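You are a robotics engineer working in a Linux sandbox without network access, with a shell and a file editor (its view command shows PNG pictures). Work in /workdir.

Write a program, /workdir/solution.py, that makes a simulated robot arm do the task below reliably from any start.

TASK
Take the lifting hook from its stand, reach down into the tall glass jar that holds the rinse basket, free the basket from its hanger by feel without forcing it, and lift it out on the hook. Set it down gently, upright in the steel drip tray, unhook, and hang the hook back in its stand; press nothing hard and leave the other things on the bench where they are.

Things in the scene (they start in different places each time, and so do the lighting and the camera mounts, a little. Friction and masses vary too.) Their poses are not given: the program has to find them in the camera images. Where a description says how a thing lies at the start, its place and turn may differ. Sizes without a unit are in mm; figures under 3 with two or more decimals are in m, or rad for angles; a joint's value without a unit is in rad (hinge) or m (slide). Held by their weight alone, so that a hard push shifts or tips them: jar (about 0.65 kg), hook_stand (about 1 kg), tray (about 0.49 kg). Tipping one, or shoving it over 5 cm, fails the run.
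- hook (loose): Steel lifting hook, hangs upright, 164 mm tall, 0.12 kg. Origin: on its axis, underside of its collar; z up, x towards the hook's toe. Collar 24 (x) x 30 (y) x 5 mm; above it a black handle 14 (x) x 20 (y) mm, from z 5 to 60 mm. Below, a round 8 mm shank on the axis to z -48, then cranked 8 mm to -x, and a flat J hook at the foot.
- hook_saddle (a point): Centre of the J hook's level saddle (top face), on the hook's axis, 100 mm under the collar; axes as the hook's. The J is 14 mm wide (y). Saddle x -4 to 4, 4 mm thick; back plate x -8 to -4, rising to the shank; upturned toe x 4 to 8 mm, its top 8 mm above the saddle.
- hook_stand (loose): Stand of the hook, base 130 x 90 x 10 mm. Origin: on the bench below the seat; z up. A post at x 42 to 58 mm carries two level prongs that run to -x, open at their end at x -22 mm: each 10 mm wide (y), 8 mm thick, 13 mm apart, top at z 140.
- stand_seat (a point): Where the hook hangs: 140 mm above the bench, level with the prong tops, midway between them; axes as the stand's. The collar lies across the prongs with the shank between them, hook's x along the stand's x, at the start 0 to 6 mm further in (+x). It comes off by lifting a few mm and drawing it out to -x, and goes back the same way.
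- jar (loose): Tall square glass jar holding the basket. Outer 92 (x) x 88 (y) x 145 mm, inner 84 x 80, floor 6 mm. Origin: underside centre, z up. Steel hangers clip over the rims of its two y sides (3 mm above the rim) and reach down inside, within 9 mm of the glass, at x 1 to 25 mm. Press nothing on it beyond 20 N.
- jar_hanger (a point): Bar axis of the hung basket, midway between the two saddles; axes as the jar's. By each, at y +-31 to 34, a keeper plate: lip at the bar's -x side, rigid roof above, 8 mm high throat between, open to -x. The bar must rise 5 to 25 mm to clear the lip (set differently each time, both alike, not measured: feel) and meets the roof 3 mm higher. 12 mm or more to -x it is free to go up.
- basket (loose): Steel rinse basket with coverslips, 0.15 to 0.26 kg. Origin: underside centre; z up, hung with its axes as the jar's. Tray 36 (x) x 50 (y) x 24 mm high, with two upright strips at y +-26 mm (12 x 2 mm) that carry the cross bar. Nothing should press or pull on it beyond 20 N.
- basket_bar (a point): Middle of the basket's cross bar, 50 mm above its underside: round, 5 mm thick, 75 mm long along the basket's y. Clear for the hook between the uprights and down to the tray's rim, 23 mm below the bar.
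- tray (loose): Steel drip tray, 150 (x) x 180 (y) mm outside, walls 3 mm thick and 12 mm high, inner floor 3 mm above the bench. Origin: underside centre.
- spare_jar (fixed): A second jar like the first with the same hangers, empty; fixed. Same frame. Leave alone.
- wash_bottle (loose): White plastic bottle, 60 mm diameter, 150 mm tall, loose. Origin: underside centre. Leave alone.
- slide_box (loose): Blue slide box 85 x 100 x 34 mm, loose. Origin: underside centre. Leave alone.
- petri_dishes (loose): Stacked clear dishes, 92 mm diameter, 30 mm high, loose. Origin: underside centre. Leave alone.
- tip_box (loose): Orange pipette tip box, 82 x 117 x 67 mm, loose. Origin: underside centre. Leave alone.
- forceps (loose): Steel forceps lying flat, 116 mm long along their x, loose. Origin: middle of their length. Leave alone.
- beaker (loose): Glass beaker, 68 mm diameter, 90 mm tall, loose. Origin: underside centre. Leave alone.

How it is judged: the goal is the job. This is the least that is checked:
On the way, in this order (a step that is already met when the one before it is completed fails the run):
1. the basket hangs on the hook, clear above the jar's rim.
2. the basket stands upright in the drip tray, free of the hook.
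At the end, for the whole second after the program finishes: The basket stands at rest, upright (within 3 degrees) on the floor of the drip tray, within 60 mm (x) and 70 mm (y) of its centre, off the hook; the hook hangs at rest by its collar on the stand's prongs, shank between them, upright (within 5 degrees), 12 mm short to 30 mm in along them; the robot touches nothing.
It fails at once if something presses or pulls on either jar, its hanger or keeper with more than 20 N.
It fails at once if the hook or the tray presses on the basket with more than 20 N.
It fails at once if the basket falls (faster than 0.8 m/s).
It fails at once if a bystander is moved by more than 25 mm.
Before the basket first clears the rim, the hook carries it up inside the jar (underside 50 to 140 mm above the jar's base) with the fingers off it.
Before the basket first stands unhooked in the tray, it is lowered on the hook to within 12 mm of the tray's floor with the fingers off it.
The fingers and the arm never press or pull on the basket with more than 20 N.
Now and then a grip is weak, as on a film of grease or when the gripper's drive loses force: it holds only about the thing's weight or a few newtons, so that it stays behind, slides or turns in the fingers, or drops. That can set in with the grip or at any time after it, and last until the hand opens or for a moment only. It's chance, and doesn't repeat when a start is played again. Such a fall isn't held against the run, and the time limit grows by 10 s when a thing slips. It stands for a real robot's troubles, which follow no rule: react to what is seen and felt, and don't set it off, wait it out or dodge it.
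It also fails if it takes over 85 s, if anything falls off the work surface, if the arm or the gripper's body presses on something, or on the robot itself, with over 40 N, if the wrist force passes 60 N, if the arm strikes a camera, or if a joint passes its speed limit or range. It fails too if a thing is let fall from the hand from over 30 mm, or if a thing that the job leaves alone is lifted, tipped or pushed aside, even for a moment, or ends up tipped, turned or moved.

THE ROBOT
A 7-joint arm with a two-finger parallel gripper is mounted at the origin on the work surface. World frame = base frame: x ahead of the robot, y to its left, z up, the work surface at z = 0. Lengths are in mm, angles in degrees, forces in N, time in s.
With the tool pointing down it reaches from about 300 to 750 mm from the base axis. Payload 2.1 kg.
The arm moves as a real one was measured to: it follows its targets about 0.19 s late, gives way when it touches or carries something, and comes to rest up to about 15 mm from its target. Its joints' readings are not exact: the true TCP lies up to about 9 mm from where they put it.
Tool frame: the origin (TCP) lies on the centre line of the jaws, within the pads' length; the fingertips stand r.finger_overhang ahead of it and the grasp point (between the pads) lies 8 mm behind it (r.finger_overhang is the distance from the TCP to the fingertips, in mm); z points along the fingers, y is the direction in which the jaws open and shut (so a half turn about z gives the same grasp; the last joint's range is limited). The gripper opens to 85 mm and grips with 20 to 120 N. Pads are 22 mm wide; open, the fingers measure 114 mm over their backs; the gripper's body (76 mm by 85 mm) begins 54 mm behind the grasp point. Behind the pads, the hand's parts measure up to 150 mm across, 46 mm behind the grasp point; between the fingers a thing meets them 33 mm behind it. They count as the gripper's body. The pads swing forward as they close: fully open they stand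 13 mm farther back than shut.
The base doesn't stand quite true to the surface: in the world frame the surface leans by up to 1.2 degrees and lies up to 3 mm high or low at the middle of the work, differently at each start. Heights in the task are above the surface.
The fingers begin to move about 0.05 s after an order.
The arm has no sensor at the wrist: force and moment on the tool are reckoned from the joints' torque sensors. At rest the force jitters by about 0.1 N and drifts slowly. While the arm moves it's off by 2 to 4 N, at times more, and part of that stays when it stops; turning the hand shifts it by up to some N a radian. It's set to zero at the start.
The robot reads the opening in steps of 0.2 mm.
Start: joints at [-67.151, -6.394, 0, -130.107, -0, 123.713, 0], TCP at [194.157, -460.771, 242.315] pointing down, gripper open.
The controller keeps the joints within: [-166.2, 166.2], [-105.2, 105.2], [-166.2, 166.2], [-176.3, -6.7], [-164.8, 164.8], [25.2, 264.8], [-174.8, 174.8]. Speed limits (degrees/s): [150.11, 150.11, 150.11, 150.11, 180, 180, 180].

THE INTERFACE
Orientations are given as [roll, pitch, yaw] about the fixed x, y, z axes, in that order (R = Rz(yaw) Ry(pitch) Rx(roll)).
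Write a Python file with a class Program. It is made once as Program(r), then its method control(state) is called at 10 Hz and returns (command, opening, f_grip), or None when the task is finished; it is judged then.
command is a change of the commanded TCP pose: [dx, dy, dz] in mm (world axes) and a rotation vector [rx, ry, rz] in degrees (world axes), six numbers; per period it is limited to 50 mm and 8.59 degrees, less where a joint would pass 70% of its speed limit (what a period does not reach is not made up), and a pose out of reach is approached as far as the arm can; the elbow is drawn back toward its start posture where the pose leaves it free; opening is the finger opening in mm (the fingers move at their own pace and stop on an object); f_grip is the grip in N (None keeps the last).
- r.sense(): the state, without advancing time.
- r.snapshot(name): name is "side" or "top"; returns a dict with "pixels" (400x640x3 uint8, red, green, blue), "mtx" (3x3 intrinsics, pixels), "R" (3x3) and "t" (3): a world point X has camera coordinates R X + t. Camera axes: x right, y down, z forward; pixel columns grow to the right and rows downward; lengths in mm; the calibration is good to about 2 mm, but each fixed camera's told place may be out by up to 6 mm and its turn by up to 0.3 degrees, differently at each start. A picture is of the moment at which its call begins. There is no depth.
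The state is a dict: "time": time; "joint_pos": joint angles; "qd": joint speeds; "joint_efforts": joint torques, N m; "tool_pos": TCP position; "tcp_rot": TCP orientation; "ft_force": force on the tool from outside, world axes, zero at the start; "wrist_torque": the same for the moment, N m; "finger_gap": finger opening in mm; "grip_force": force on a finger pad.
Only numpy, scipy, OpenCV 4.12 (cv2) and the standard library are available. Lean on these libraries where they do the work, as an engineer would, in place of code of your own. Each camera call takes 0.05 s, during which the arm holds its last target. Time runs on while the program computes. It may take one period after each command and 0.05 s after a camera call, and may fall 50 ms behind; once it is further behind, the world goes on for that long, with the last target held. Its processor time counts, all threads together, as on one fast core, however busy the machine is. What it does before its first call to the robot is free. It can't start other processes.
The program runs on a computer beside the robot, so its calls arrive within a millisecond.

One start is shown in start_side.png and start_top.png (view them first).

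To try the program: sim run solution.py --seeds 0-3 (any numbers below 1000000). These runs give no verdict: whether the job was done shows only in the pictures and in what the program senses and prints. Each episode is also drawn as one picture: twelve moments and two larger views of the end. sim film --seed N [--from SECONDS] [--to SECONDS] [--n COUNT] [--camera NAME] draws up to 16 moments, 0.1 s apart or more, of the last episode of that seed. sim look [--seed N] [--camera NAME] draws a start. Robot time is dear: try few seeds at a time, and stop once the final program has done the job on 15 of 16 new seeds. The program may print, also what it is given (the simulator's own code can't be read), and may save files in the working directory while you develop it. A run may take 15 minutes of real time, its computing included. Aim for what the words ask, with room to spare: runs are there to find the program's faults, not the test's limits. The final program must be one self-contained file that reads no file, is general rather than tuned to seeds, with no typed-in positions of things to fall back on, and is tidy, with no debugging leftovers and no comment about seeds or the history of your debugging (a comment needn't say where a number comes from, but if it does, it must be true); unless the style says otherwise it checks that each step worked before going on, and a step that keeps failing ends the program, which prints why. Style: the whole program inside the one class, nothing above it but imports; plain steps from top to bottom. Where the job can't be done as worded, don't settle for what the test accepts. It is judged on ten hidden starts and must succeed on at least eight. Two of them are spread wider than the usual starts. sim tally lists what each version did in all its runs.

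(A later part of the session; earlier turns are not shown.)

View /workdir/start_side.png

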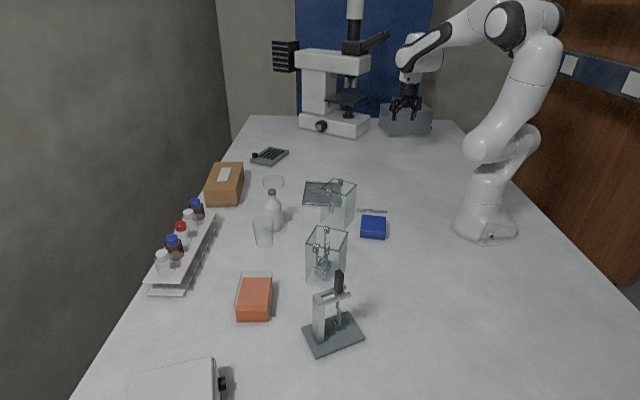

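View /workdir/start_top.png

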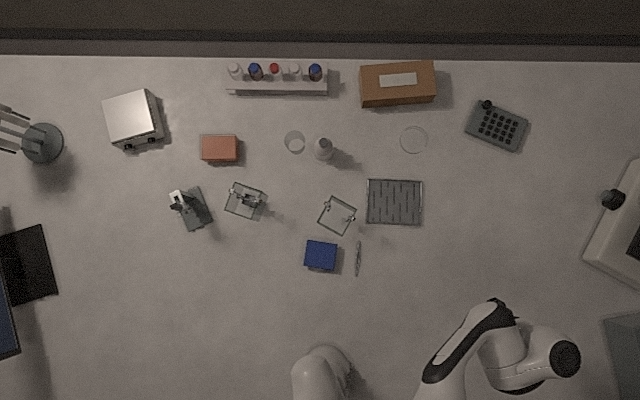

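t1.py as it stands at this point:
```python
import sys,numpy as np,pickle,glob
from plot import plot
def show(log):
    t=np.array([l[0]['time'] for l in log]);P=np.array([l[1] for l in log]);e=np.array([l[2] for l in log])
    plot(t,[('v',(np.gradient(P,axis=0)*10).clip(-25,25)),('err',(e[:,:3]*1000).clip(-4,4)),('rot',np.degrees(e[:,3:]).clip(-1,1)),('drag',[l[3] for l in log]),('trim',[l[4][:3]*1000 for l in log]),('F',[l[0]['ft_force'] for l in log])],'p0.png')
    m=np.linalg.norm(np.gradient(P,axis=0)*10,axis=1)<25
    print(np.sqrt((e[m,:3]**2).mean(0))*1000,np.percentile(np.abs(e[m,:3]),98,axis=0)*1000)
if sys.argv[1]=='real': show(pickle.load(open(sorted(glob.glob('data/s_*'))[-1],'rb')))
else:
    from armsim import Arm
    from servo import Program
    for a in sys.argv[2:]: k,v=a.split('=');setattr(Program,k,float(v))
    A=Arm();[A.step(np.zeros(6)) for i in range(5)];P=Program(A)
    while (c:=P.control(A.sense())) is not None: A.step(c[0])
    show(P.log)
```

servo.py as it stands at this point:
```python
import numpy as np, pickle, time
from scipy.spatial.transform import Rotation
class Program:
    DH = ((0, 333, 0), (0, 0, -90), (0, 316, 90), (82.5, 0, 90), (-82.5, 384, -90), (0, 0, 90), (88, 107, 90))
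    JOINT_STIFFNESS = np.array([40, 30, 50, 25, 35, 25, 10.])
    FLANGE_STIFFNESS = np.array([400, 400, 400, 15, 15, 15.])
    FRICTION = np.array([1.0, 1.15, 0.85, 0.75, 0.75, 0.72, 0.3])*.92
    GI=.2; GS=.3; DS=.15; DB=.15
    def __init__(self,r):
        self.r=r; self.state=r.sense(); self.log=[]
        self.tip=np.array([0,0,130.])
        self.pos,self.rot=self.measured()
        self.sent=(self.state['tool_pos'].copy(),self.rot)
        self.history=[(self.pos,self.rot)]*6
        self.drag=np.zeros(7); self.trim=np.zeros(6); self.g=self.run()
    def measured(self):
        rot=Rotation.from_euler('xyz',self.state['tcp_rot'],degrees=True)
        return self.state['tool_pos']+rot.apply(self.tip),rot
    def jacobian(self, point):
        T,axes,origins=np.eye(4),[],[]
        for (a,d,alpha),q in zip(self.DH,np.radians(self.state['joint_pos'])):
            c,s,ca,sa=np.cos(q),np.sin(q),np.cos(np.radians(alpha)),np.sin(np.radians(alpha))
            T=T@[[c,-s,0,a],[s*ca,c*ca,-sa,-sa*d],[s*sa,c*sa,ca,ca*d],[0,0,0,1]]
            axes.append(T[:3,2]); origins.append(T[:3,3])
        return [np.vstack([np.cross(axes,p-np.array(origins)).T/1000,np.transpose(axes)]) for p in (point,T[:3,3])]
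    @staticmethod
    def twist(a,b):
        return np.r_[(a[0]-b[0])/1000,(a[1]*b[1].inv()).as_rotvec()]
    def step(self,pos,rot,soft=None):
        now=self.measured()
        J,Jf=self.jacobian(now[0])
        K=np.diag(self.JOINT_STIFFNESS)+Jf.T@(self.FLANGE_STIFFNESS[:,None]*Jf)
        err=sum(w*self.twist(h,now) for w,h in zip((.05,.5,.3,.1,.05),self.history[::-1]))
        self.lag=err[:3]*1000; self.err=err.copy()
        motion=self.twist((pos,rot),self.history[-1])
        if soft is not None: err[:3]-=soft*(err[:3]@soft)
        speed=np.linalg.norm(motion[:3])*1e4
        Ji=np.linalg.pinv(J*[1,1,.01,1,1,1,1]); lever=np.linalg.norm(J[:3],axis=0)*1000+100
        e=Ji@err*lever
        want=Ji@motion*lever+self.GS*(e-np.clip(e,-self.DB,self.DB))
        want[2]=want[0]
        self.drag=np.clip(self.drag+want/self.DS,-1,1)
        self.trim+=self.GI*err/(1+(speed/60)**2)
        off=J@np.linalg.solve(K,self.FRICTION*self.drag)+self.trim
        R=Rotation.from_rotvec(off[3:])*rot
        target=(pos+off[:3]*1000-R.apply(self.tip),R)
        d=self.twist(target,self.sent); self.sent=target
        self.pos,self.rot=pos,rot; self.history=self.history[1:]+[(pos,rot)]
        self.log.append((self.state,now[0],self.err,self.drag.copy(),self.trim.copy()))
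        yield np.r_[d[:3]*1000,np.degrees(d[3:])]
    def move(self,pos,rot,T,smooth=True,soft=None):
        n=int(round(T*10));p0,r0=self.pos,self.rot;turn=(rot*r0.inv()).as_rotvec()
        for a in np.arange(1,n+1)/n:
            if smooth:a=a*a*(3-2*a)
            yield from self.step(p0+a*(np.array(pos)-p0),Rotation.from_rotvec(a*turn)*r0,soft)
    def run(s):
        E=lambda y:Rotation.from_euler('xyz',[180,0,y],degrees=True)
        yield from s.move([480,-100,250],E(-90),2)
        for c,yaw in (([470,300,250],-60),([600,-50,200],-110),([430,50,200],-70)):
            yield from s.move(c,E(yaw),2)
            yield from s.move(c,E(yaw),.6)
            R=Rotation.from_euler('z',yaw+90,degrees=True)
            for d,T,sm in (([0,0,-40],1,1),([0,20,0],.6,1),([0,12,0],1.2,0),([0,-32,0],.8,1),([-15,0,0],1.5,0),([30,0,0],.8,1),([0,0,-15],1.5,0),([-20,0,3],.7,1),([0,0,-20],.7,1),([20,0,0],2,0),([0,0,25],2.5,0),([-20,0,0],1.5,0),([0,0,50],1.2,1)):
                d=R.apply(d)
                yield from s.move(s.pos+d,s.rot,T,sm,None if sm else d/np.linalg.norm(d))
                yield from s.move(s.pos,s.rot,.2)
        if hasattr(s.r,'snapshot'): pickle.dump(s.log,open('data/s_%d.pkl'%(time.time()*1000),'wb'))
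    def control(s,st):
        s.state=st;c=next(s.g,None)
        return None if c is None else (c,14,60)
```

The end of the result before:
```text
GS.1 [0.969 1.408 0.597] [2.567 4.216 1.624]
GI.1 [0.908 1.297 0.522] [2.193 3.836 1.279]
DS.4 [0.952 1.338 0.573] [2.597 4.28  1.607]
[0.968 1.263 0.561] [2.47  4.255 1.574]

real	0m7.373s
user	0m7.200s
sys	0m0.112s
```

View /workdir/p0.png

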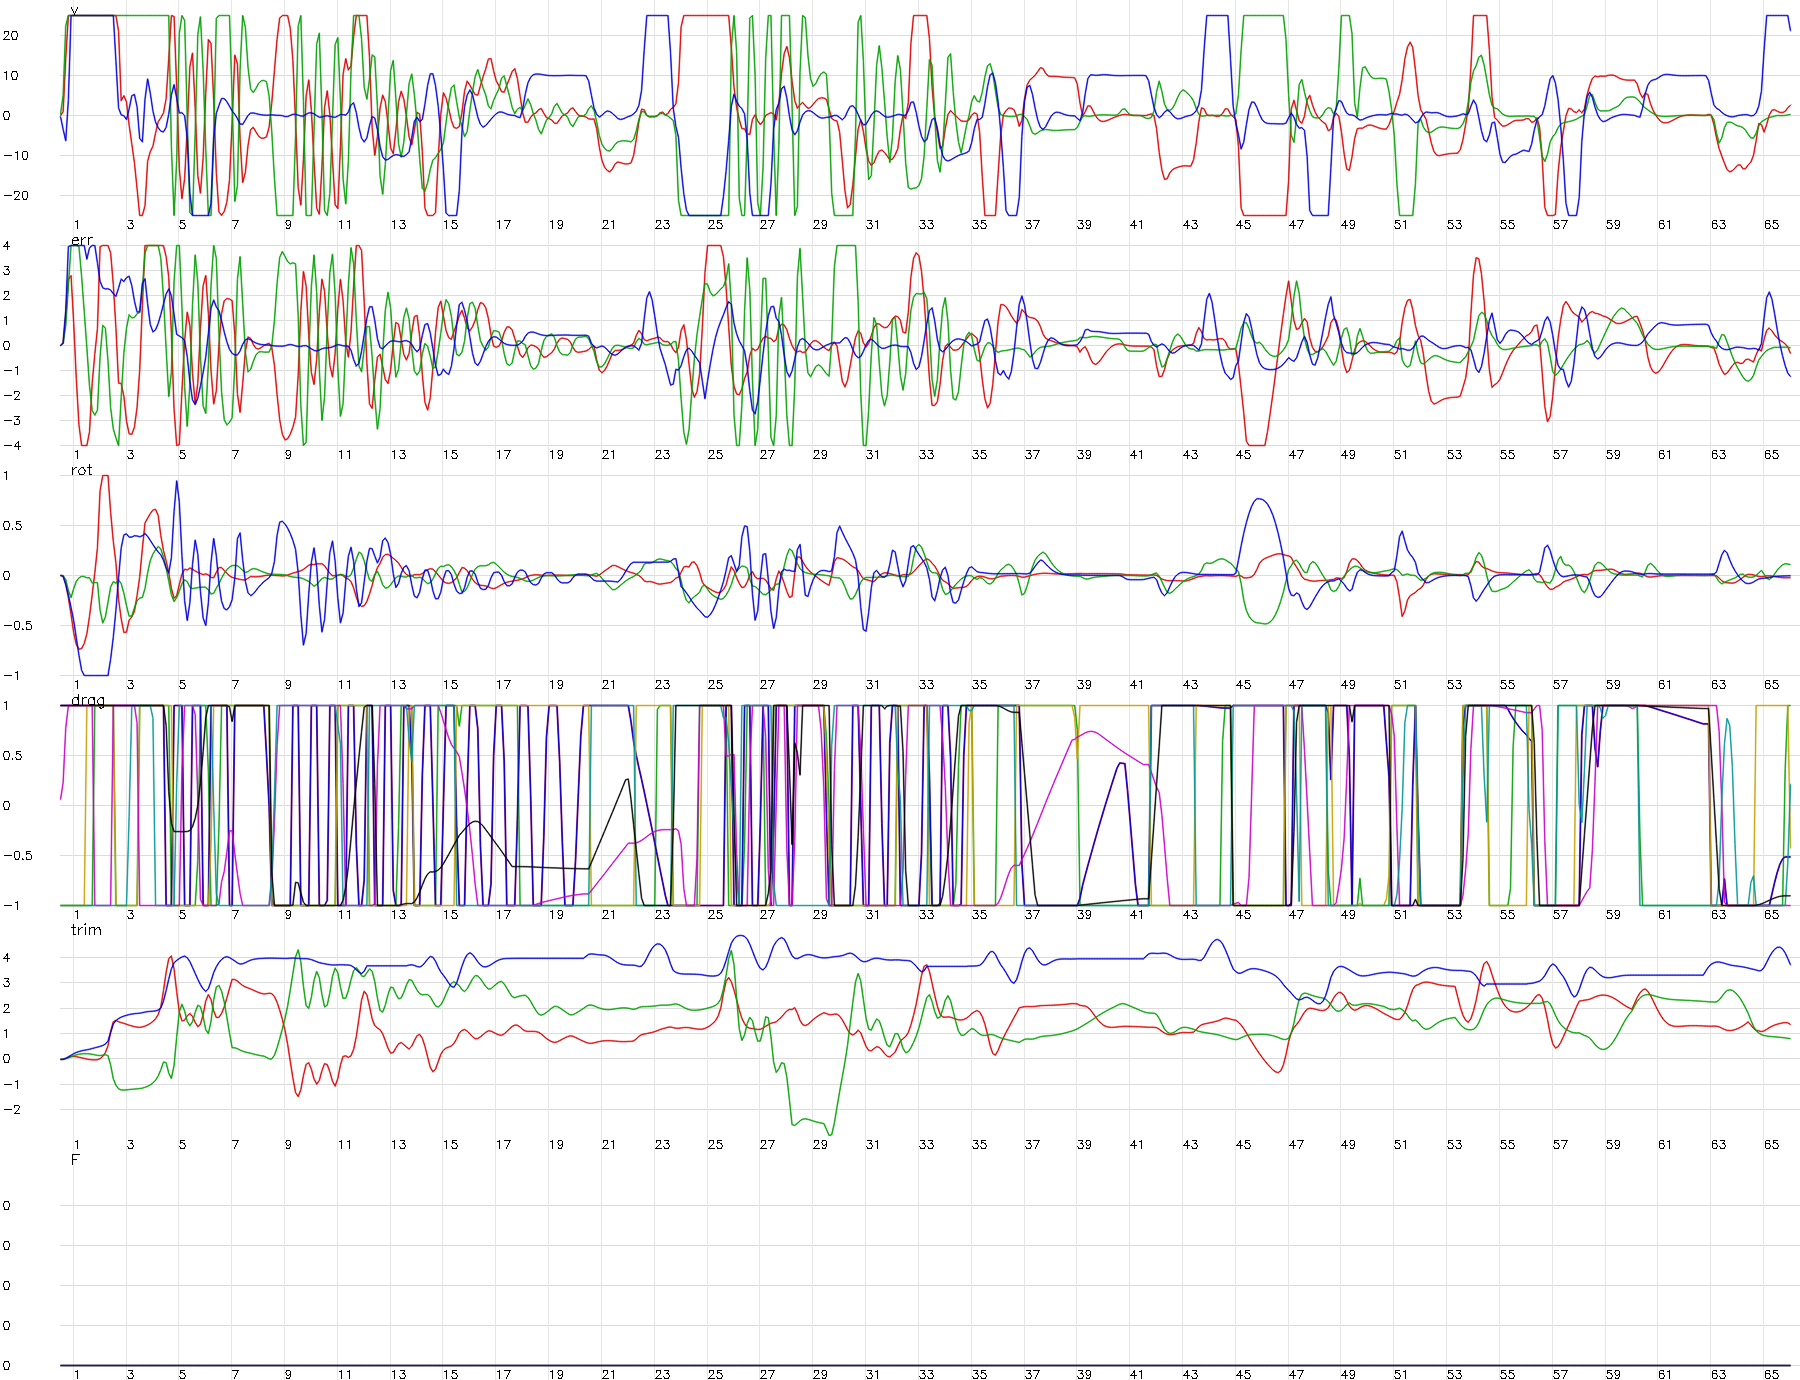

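```bash
cd /workdir; python3 - <<'E'
s=open('servo.py').read()
s=s.replace("Ji=np.linalg.pinv(J*[1,1,.01,1,1,1,1]);","Ji=np.linalg.pinv(J); drift=-.075*np.radians(self.state['joint_pos'][2])*(np.eye(7)-Ji@J)[2];")
s=s.replace("want=Ji@motion*lever+self.GS*(e-np.clip(e,-self.DB,self.DB))\n        want[2]=want[0]","want=(Ji@motion+drift)*lever+np.clip(self.GS*(e-np.clip(e,-self.DB,self.DB)),-self.CL,self.CL)")
s=s.replace("DB=.15","DB=.15; CL=10; FS=1").replace("self.FRICTION*self.drag","self.FS*self.FRICTION*self.drag")
open('servo.py','w').write(s)
E
export OMP_NUM_THREADS=1; printf '%s\n' "GS=.3" "GS=0" "GS=.1" "CL=.05" "CL=.1" "CL=.05 GI=.1" "CL=.05 GI=.3" "CL=.05 FS=.85" "CL=.1 FS=.85" "CL=.1 DS=.3" "CL=.03 DS=.05 GS=.1" "CL=.1 FS=1.08" | xargs -P4 -I{} sh -c 'echo {} $(python3 t1.py off {})'; python3 t1.py off CL=.07
```

View /workdir/p0.png

```text
GS=.3 [0.855 0.762 0.568] [2.096 2.253 1.596]
GS=0 [1.273 1.421 0.728] [4.331 3.248 1.935]
CL=.05 [0.886 0.787 0.709] [2.276 1.865 1.884]
GS=.1 [0.827 0.753 0.61 ] [2.018 2.135 1.659]
CL=.05 GI=.1 [0.764 0.769 0.599] [1.608 1.84 1.591]
CL=.1 [0.857 0.714 0.687] [2.167 1.809 1.755]
CL=.05 GI=.3 [1.053 0.848 1.308] [3.099 2.111 3.81 ]
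CL=.05 FS=.85 [1.285 1.105 0.775] [2.848 2.629 1.869]
CL=.1 FS=.85 [1.28 1.039 0.771] [2.894 2.541 1.87 ]
CL=.1 DS=.3 [0.875 0.746 0.71 ] [2.215 1.923 1.801]
CL=.03 DS=.05 GS=.1 [0.832 0.911 0.697] [2.146 2.26 1.806]
CL=.1 FS=1.08 [0.751 0.732 0.706] [2.02 2.043 1.863]
[0.87  0.731 0.701] [2.21  1.825 1.847]
```

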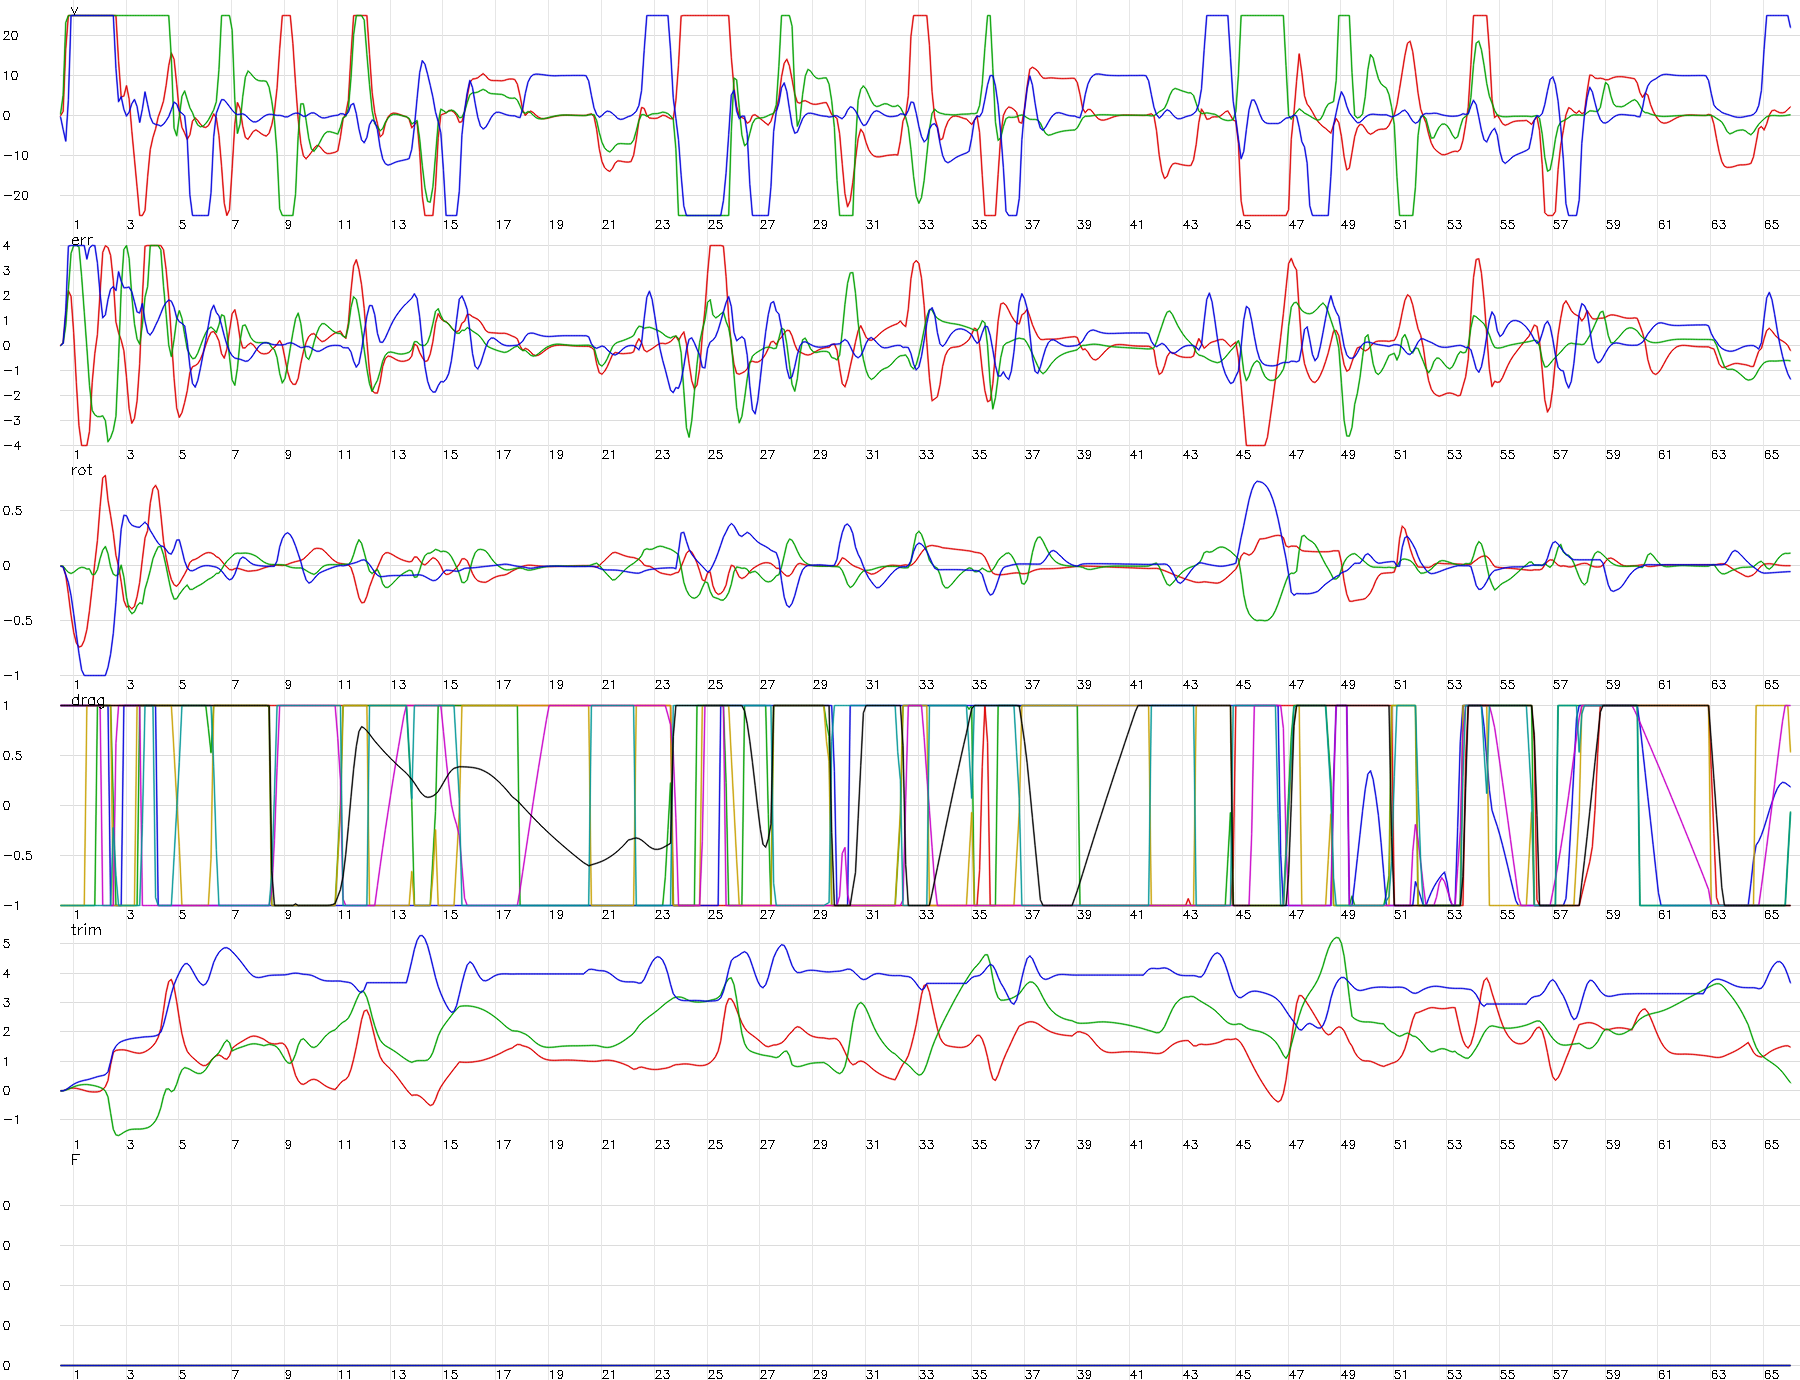

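```bash
cd /workdir; python3 - <<'E'
s=open('servo.py').read()
s=s.replace("GI=.2;","GI=.12;").replace("CL=10; FS=1","CL=.15; FS=1.05")
s=s.replace("        if hasattr(s.r,'snapshot'):","""        if hasattr(s.r,'snapshot'):
            pics=[]; s.op=0
            for c,rv in (([470,300,230],[0,-35,0]),([470,300,230],[-25,0,0]),([470,300,230],[0,0,0])):
                R=Rotation.from_rotvec(rv,degrees=True)*E(-90)
                yield from s.move(c+R.apply(s.tip),R,2)
                yield from s.move(s.pos,R,.6)
                pics.append((s.state,s.r.snapshot('side'),s.r.snapshot('top')))
            pickle.dump(pics,open('data/cal.pkl','wb'))
        if hasattr(s.r,'snapshot'):""").replace("(c,14,60)","(c,0,60)").replace("[470,300,230]","[470,300,260]")
open('servo.py','w').write(s)
E
sim run servo.py --seeds 3; python3 t1.py real; python3 -c "
import pickle,cv2,numpy as np
p=pickle.load(open('data/cal.pkl','rb'))
cv2.imwrite('pp.png',cv2.resize(np.vstack([np.hstack([a[1]['pixels'][100:300,240:440] for a in p]),np.hstack([a[2]['pixels'][100:300,100:300] for a in p])])[...,::-1],None,fx=3,fy=3,interpolation=cv2.INTER_CUBIC))"
```

View /workdir/p0.png

View /workdir/pp.png

```text
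seed 3: ran (75.0 s)
  peaks (forces smoothed over 0.04 s; joint_speed as a share of its limit): {'wrist_N': 1.1, 'joint_speed': 0.37}
seed 3 drawn, picture: /workdir/pics/film_30_3.png
1 run
[0.73471317 0.81035857 0.80299085] [2.08825892 2.18799843 2.30488467]
```

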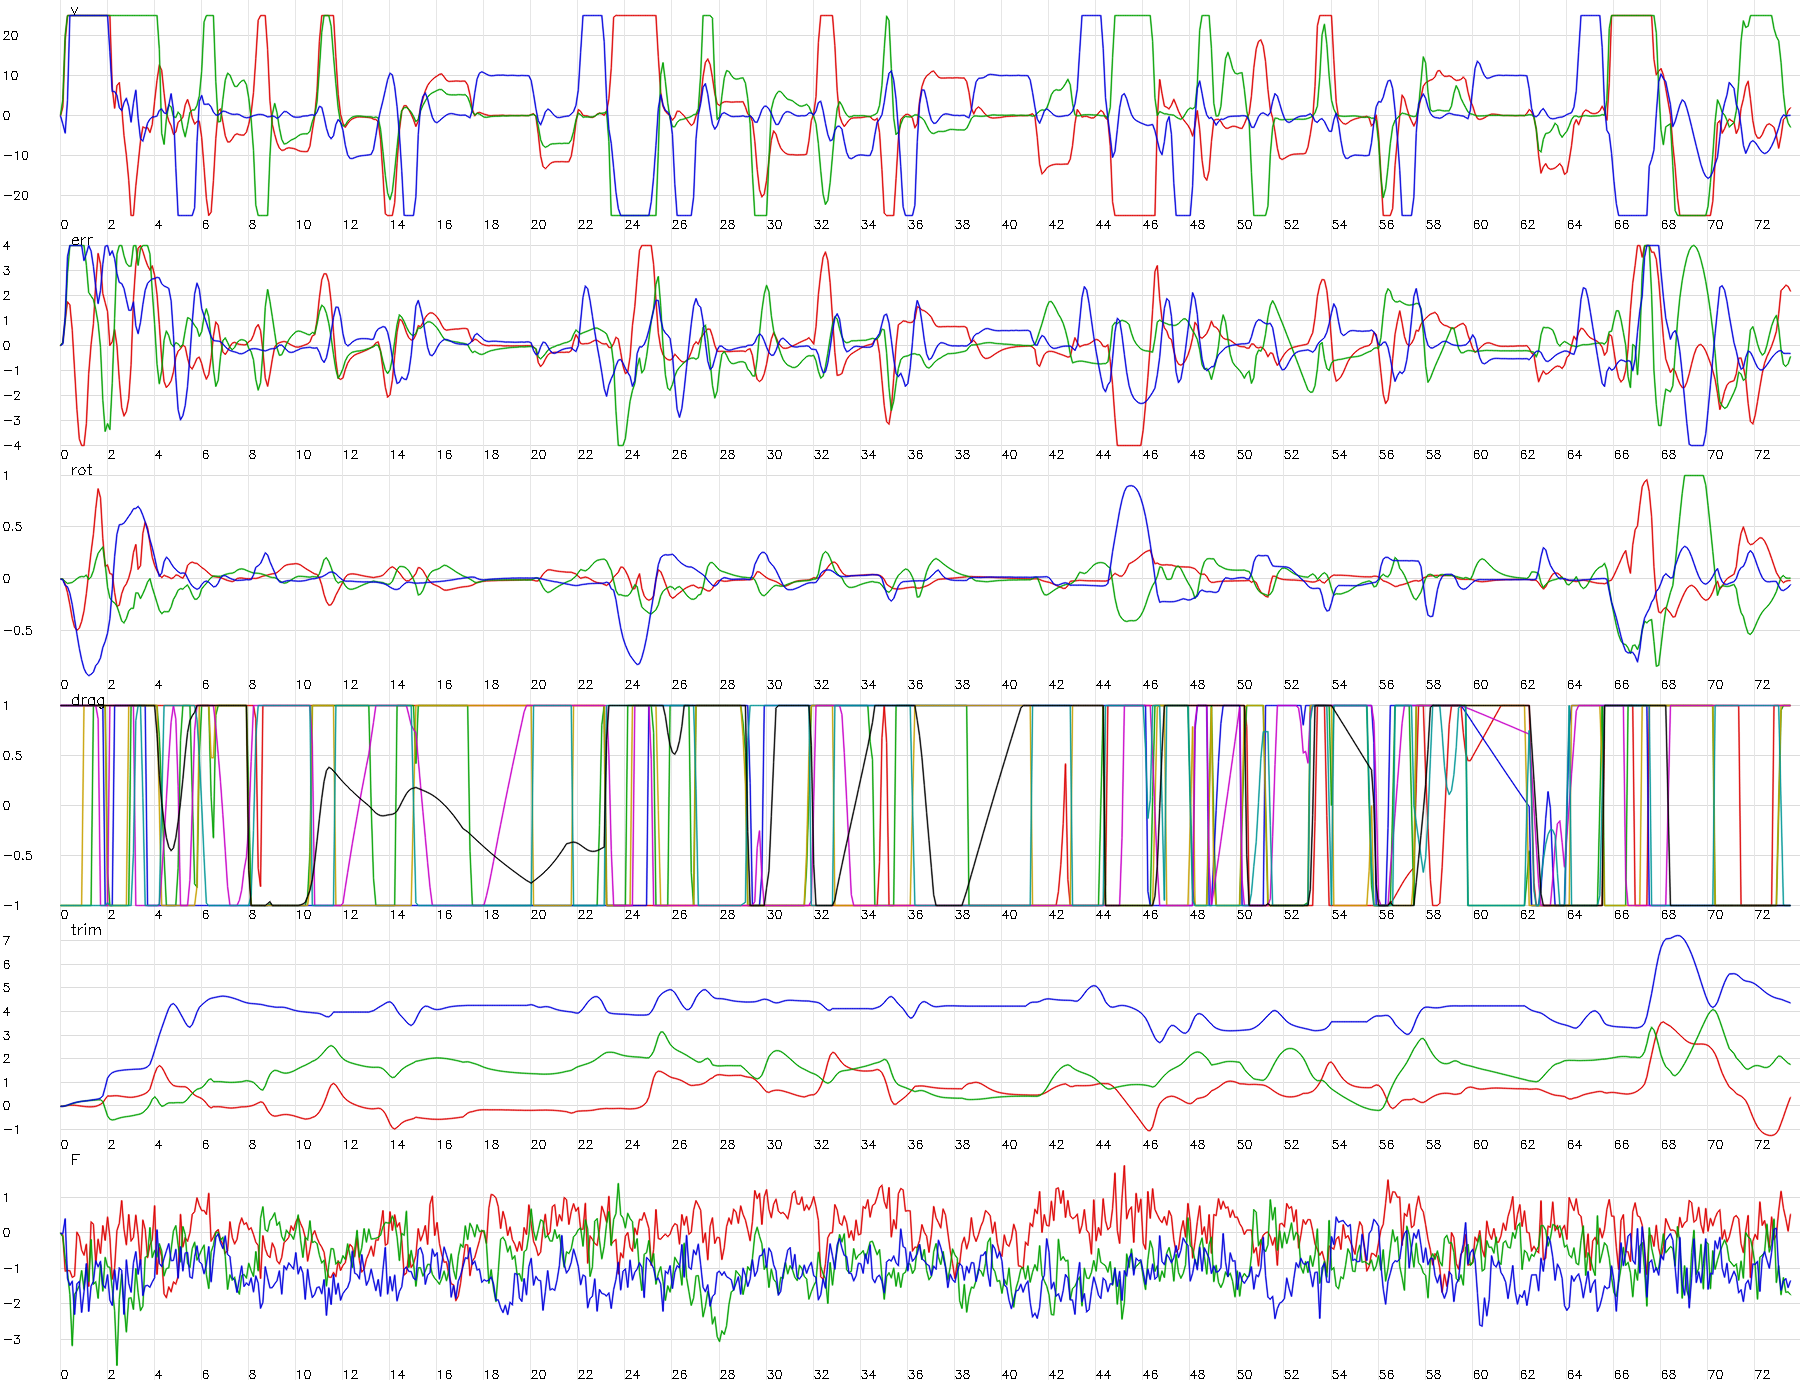

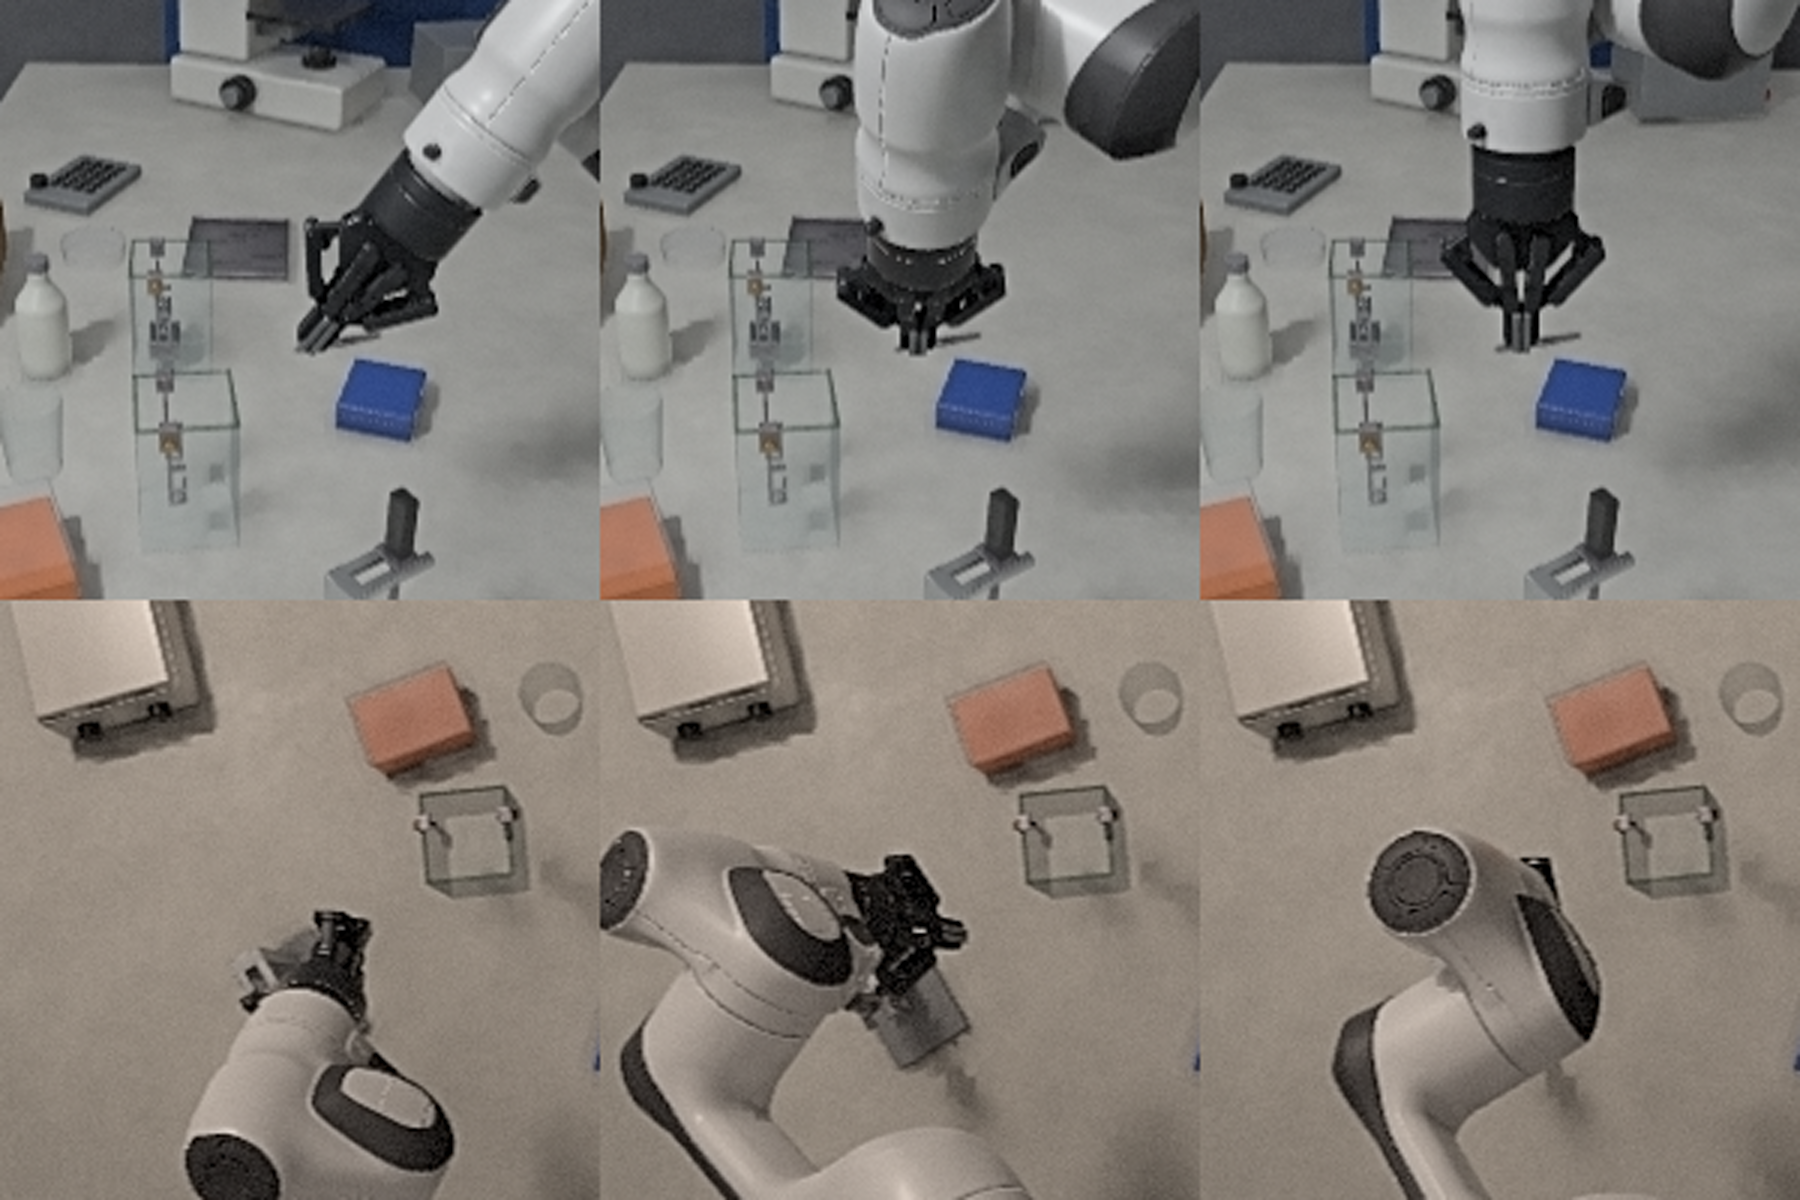

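```bash
cd /workdir; cat > see.py <<'E'
import numpy as np, cv2
from scipy import ndimage, optimize
from scipy.spatial.transform import Rotation
class See:
    def look(self, name, shots):
        view = dict(shots[0])
        view['rgb'] = np.mean([s['pixels'] for s in shots], axis=0, dtype=np.float32)
        view['log'] = np.log(view['rgb'] + 10)
        view['eye'] = -view['R'].T @ view['t']
        return view
    @staticmethod
    def project(view, points):
        h = (np.asarray(points) @ view['R'].T + view['t']) @ view['mtx'].T
        return h[..., :2] / h[..., 2:]
    @staticmethod
    def sample(image, uv):
        uv=np.float32(uv)
        return cv2.remap(image, uv.reshape(-1,uv.shape[-2],2), None, cv2.INTER_LINEAR, borderMode=cv2.BORDER_REPLICATE).reshape(uv.shape[:-1]+image.shape[2:])
    def find_rectangles(self, view, image, size, height, ridge, count):
        cell=3.0; n=440
        best=[]
        for yaw in range(-90,90,4):
            R=Rotation.from_euler('z',yaw,degrees=True).as_matrix()
            plane=np.c_[R[:,1]*cell,R[:,0]*cell,np.array([450,0,height])-(R[:,0]+R[:,1])*cell*n/2]
            H=view['mtx']@(view['R']@plane+np.c_[np.zeros((3,2)),view['t']])
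            flat=cv2.warpPerspective(image,H,(n,n),flags=cv2.INTER_LINEAR|cv2.WARP_INVERSE_MAP,borderMode=cv2.BORDER_REPLICATE)
            sides=[]
            for axis in (0,1):
                if ridge: edge=np.clip(cv2.Sobel(flat,-1,2*axis,2-2*axis,ksize=3)/.5,-1,1)
                else: edge=np.minimum(np.abs(cv2.Sobel(flat,-1,axis,1-axis,ksize=3))/.7,1)
                k=int(size[1-axis]/cell)//2*2+1
                edge=cv2.blur(edge,(1,k) if axis else (k,1))
                for s in (-1,1):
                    M=np.float32([[1,0,0],[0,1,0]]); M[1-axis,2]=s*size[axis]/2/cell
                    sides.append(cv2.warpAffine(edge,M,(n,n)))
            score=(sum(sides)+2*np.minimum.reduce(sides))/6
            i,j=np.nonzero((score==cv2.dilate(score,np.ones((5,5))))&(score>.2))
            p=np.c_[j,i,np.ones(len(i))]@plane.T
            ok=(np.hypot(p[:,0],p[:,1])>280)&(np.hypot(p[:,0],p[:,1])<780)&(p[:,0]>150)
            best+= [(s,x,y,yaw) for s,(x,y,_) in zip(score[i,j][ok],p[ok])]
        out=[]
        for b in sorted(best,reverse=True):
            if all(np.hypot(b[1]-o[1],b[2]-o[2])>30 for o in out): out.append(b)
            if len(out)==count: break
        return out
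E
cat > t2.py <<'E'
import pickle,glob,time
from see import *
np.set_printoptions(precision=2,suppress=True,linewidth=200)
cv2.setNumThreads(1)
S=See()
for f in sorted(glob.glob('data/g_*')):
    d=pickle.load(open(f,'rb'));top=S.look('top',d['top']);t=time.time()
    g=top['log'].mean(2)
    fm=lambda L:' '.join('%.2f(%d,%d,%d)'%tuple(l) for l in L)
    print('T',fm(S.find_rectangles(top,g,(150,180),8,0,2)),'| S',fm(S.find_rectangles(top,g,(130,90),8,0,4)),'| J',fm(S.find_rectangles(top,g,(88,84),145,1,3)),round(time.time()-t,2))
E
python3 t2.py
```

```text
T 0.98(367,-228,2) 0.52(365,-162,2) | S 0.82(490,381,14) 0.73(405,51,-62) 0.71(369,-275,2) 0.68(676,340,82) | J 0.61(663,122,-26) 0.60(658,-106,22) 0.49(402,54,-66) 2.06
T 0.90(516,-374,26) 0.52(383,127,-86) | S 0.86(341,86,-90) 0.79(412,249,18) 0.65(488,-327,22) 0.63(530,-407,22) | J 0.58(492,96,-22) 0.55(512,-57,2) 0.46(457,-307,30) 1.9
T 0.92(499,-292,-2) 0.46(647,-140,78) | S 0.81(485,462,18) 0.74(395,25,-74) 0.68(601,-96,-18) 0.61(498,-247,-2) | J 0.61(587,-91,-18) 0.56(550,46,-18) 0.45(388,29,-74) 1.88
T 0.92(539,-363,-2) 0.45(543,-330,-2) | S 0.82(416,419,34) 0.79(361,28,74) 0.70(619,250,6) 0.64(634,-58,10) | J 0.53(613,-54,2) 0.52(580,224,6) 0.47(366,33,70) 1.23
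T 0.86(397,-214,2) 0.50(402,-151,-2) | S 0.87(390,248,10) 0.76(398,-253,2) 0.70(399,-166,-2) 0.67(631,-188,-18) | J 0.57(618,-174,-22) 0.47(567,207,-18) 0.41(399,62,-6) 1.95
T 0.94(469,-258,-14) 0.51(489,-189,-18) | S 0.83(395,37,-74) 0.82(672,354,78) 0.81(480,-217,-18) 0.81(454,-304,-14) | J 0.63(592,-70,-10) 0.57(676,78,-34) 0.38(398,47,22) 1.78
T 0.87(483,-246,-22) 0.42(496,-212,-22) | S 0.80(468,-298,-22) 0.78(569,329,42) 0.77(485,-256,-22) 0.73(496,-229,-22) | J 0.63(718,-33,-2) 0.62(435,60,-54) 0.46(569,132,-6) 1.74
T 0.92(405,-400,-2) 0.47(612,262,74) | S 0.88(703,-66,-10) 0.86(509,304,30) 0.82(643,225,2) 0.81(404,-439,-2) | J 0.52(626,201,2) 0.50(685,-61,-14) 0.45(433,79,14) 1.9
T 0.87(341,-284,-6) 0.51(464,152,14) | S 0.82(430,286,30) 0.66(455,100,14) 0.64(318,-336,-6) 0.62(364,-315,86) | J 0.77(363,75,2) 0.55(487,108,14) 0.50(560,-21,6) 2.05
T 0.90(454,-233,10) 0.72(441,-175,14) | S 0.84(660,156,26) 0.83(461,205,18) 0.81(328,121,-70) 0.62(449,-204,10) | J 0.67(531,-4,14) 0.59(646,144,30) 0.45(431,-246,-78) 1.63
T 0.90(571,-404,-14) 0.43(600,-290,-14) | S 0.80(583,-357,-14) 0.78(563,-451,-14) 0.77(573,-402,-10) 0.72(457,302,10) | J 0.66(678,-148,30) 0.57(637,100,-18) 0.53(441,12,86) 1.6
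T 0.90(445,-400,-14) 0.59(463,-335,-18) | S 0.81(569,222,38) 0.78(426,-449,-18) 0.77(453,-359,-14) 0.75(437,-408,-14) | J 0.63(471,20,-22) 0.50(465,-171,66) 0.47(352,106,18) 1.65
T 0.89(434,-222,10) 0.73(427,-180,10) | S 0.94(368,40,-82) 0.84(686,-127,-18) 0.66(509,350,18) 0.62(431,-189,10) | J 0.67(471,148,-6) 0.58(667,-119,-14) 0.53(375,27,-86) 1.61
T 0.91(571,-393,-26) 0.53(635,284,86) | S 0.81(499,316,38) 0.71(426,90,62) 0.71(561,-414,-26) 0.69(597,-348,-26) | J 0.57(443,-90,-10) 0.57(688,80,-38) 0.45(557,-402,-26) 1.54
T 0.93(540,-363,-18) 0.54(587,-236,-22) | S 0.83(727,8,-14) 0.80(498,229,42) 0.72(562,-314,-18) 0.71(526,-406,-18) | J 0.51(549,-103,18) 0.47(412,62,-78) 0.41(517,-277,-18) 1.58
T 0.83(412,-334,-10) 0.48(429,-277,-18) | S 0.72(389,364,26) 0.67(365,124,-58) 0.63(420,-292,-14) 0.61(385,-309,82) | J 0.58(519,-147,-22) 0.49(525,98,-22) 0.35(372,325,30) 1.56
T 0.88(483,-433,18) 0.51(471,-374,6) | S 0.78(561,436,22) 0.74(593,158,22) 0.68(364,77,-70) 0.67(453,-426,-74) | J 0.54(438,-364,14) 0.52(505,-214,-6) 0.49(577,151,18) 1.52
T 0.89(394,-298,-6) 0.43(401,-184,-2) | S 0.72(508,308,2) 0.67(685,334,-70) 0.63(389,-346,-6) 0.63(427,-275,86) | J 0.62(561,-173,-14) 0.58(501,54,-6) 0.48(364,25,54) 1.52
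T 0.93(497,-361,-2) 0.62(498,-316,-2) | S 0.76(487,-211,70) 0.74(578,260,34) 0.63(503,-322,2) 0.62(471,-239,-82) | J 0.63(470,91,10) 0.56(318,-52,58) 0.49(479,-189,-18) 1.51
T 0.89(454,-274,-6) 0.47(573,361,-2) | S 0.80(456,-226,-6) 0.79(491,390,30) 0.77(603,220,22) 0.74(450,-277,-6) | J 0.54(634,-120,-18) 0.47(586,211,18) 0.42(356,24,-6) 1.6
T 0.77(458,-345,-2) 0.53(460,-288,-2) | S 0.88(476,257,18) 0.66(450,5,-2) 0.58(334,33,74) 0.55(193,-575,-74) | J 0.56(462,12,14) 0.44(338,27,82) 0.34(502,-121,-2) 1.51
T 0.85(477,-296,14) 0.54(469,-234,10) | S 0.80(498,357,46) 0.75(479,-280,14) 0.75(495,-344,14) 0.74(472,-251,14) | J 0.61(510,112,70) 0.44(511,-89,74) 0.40(365,93,-86) 1.55
T 0.86(367,-339,18) 0.47(626,248,14) | S 0.83(383,-359,18) 0.82(392,-387,18) 0.81(368,-317,22) 0.79(630,193,14) | J 0.51(576,-80,6) 0.45(614,187,10) 0.38(408,54,14) 1.54
T 0.91(542,-275,18) 0.48(662,10,74) | S 0.85(679,-44,-2) 0.78(562,338,30) 0.70(534,-240,18) 0.66(566,-318,18) | J 0.48(561,80,-18) 0.48(661,-34,-2) 0.46(541,-203,18) 1.53
```

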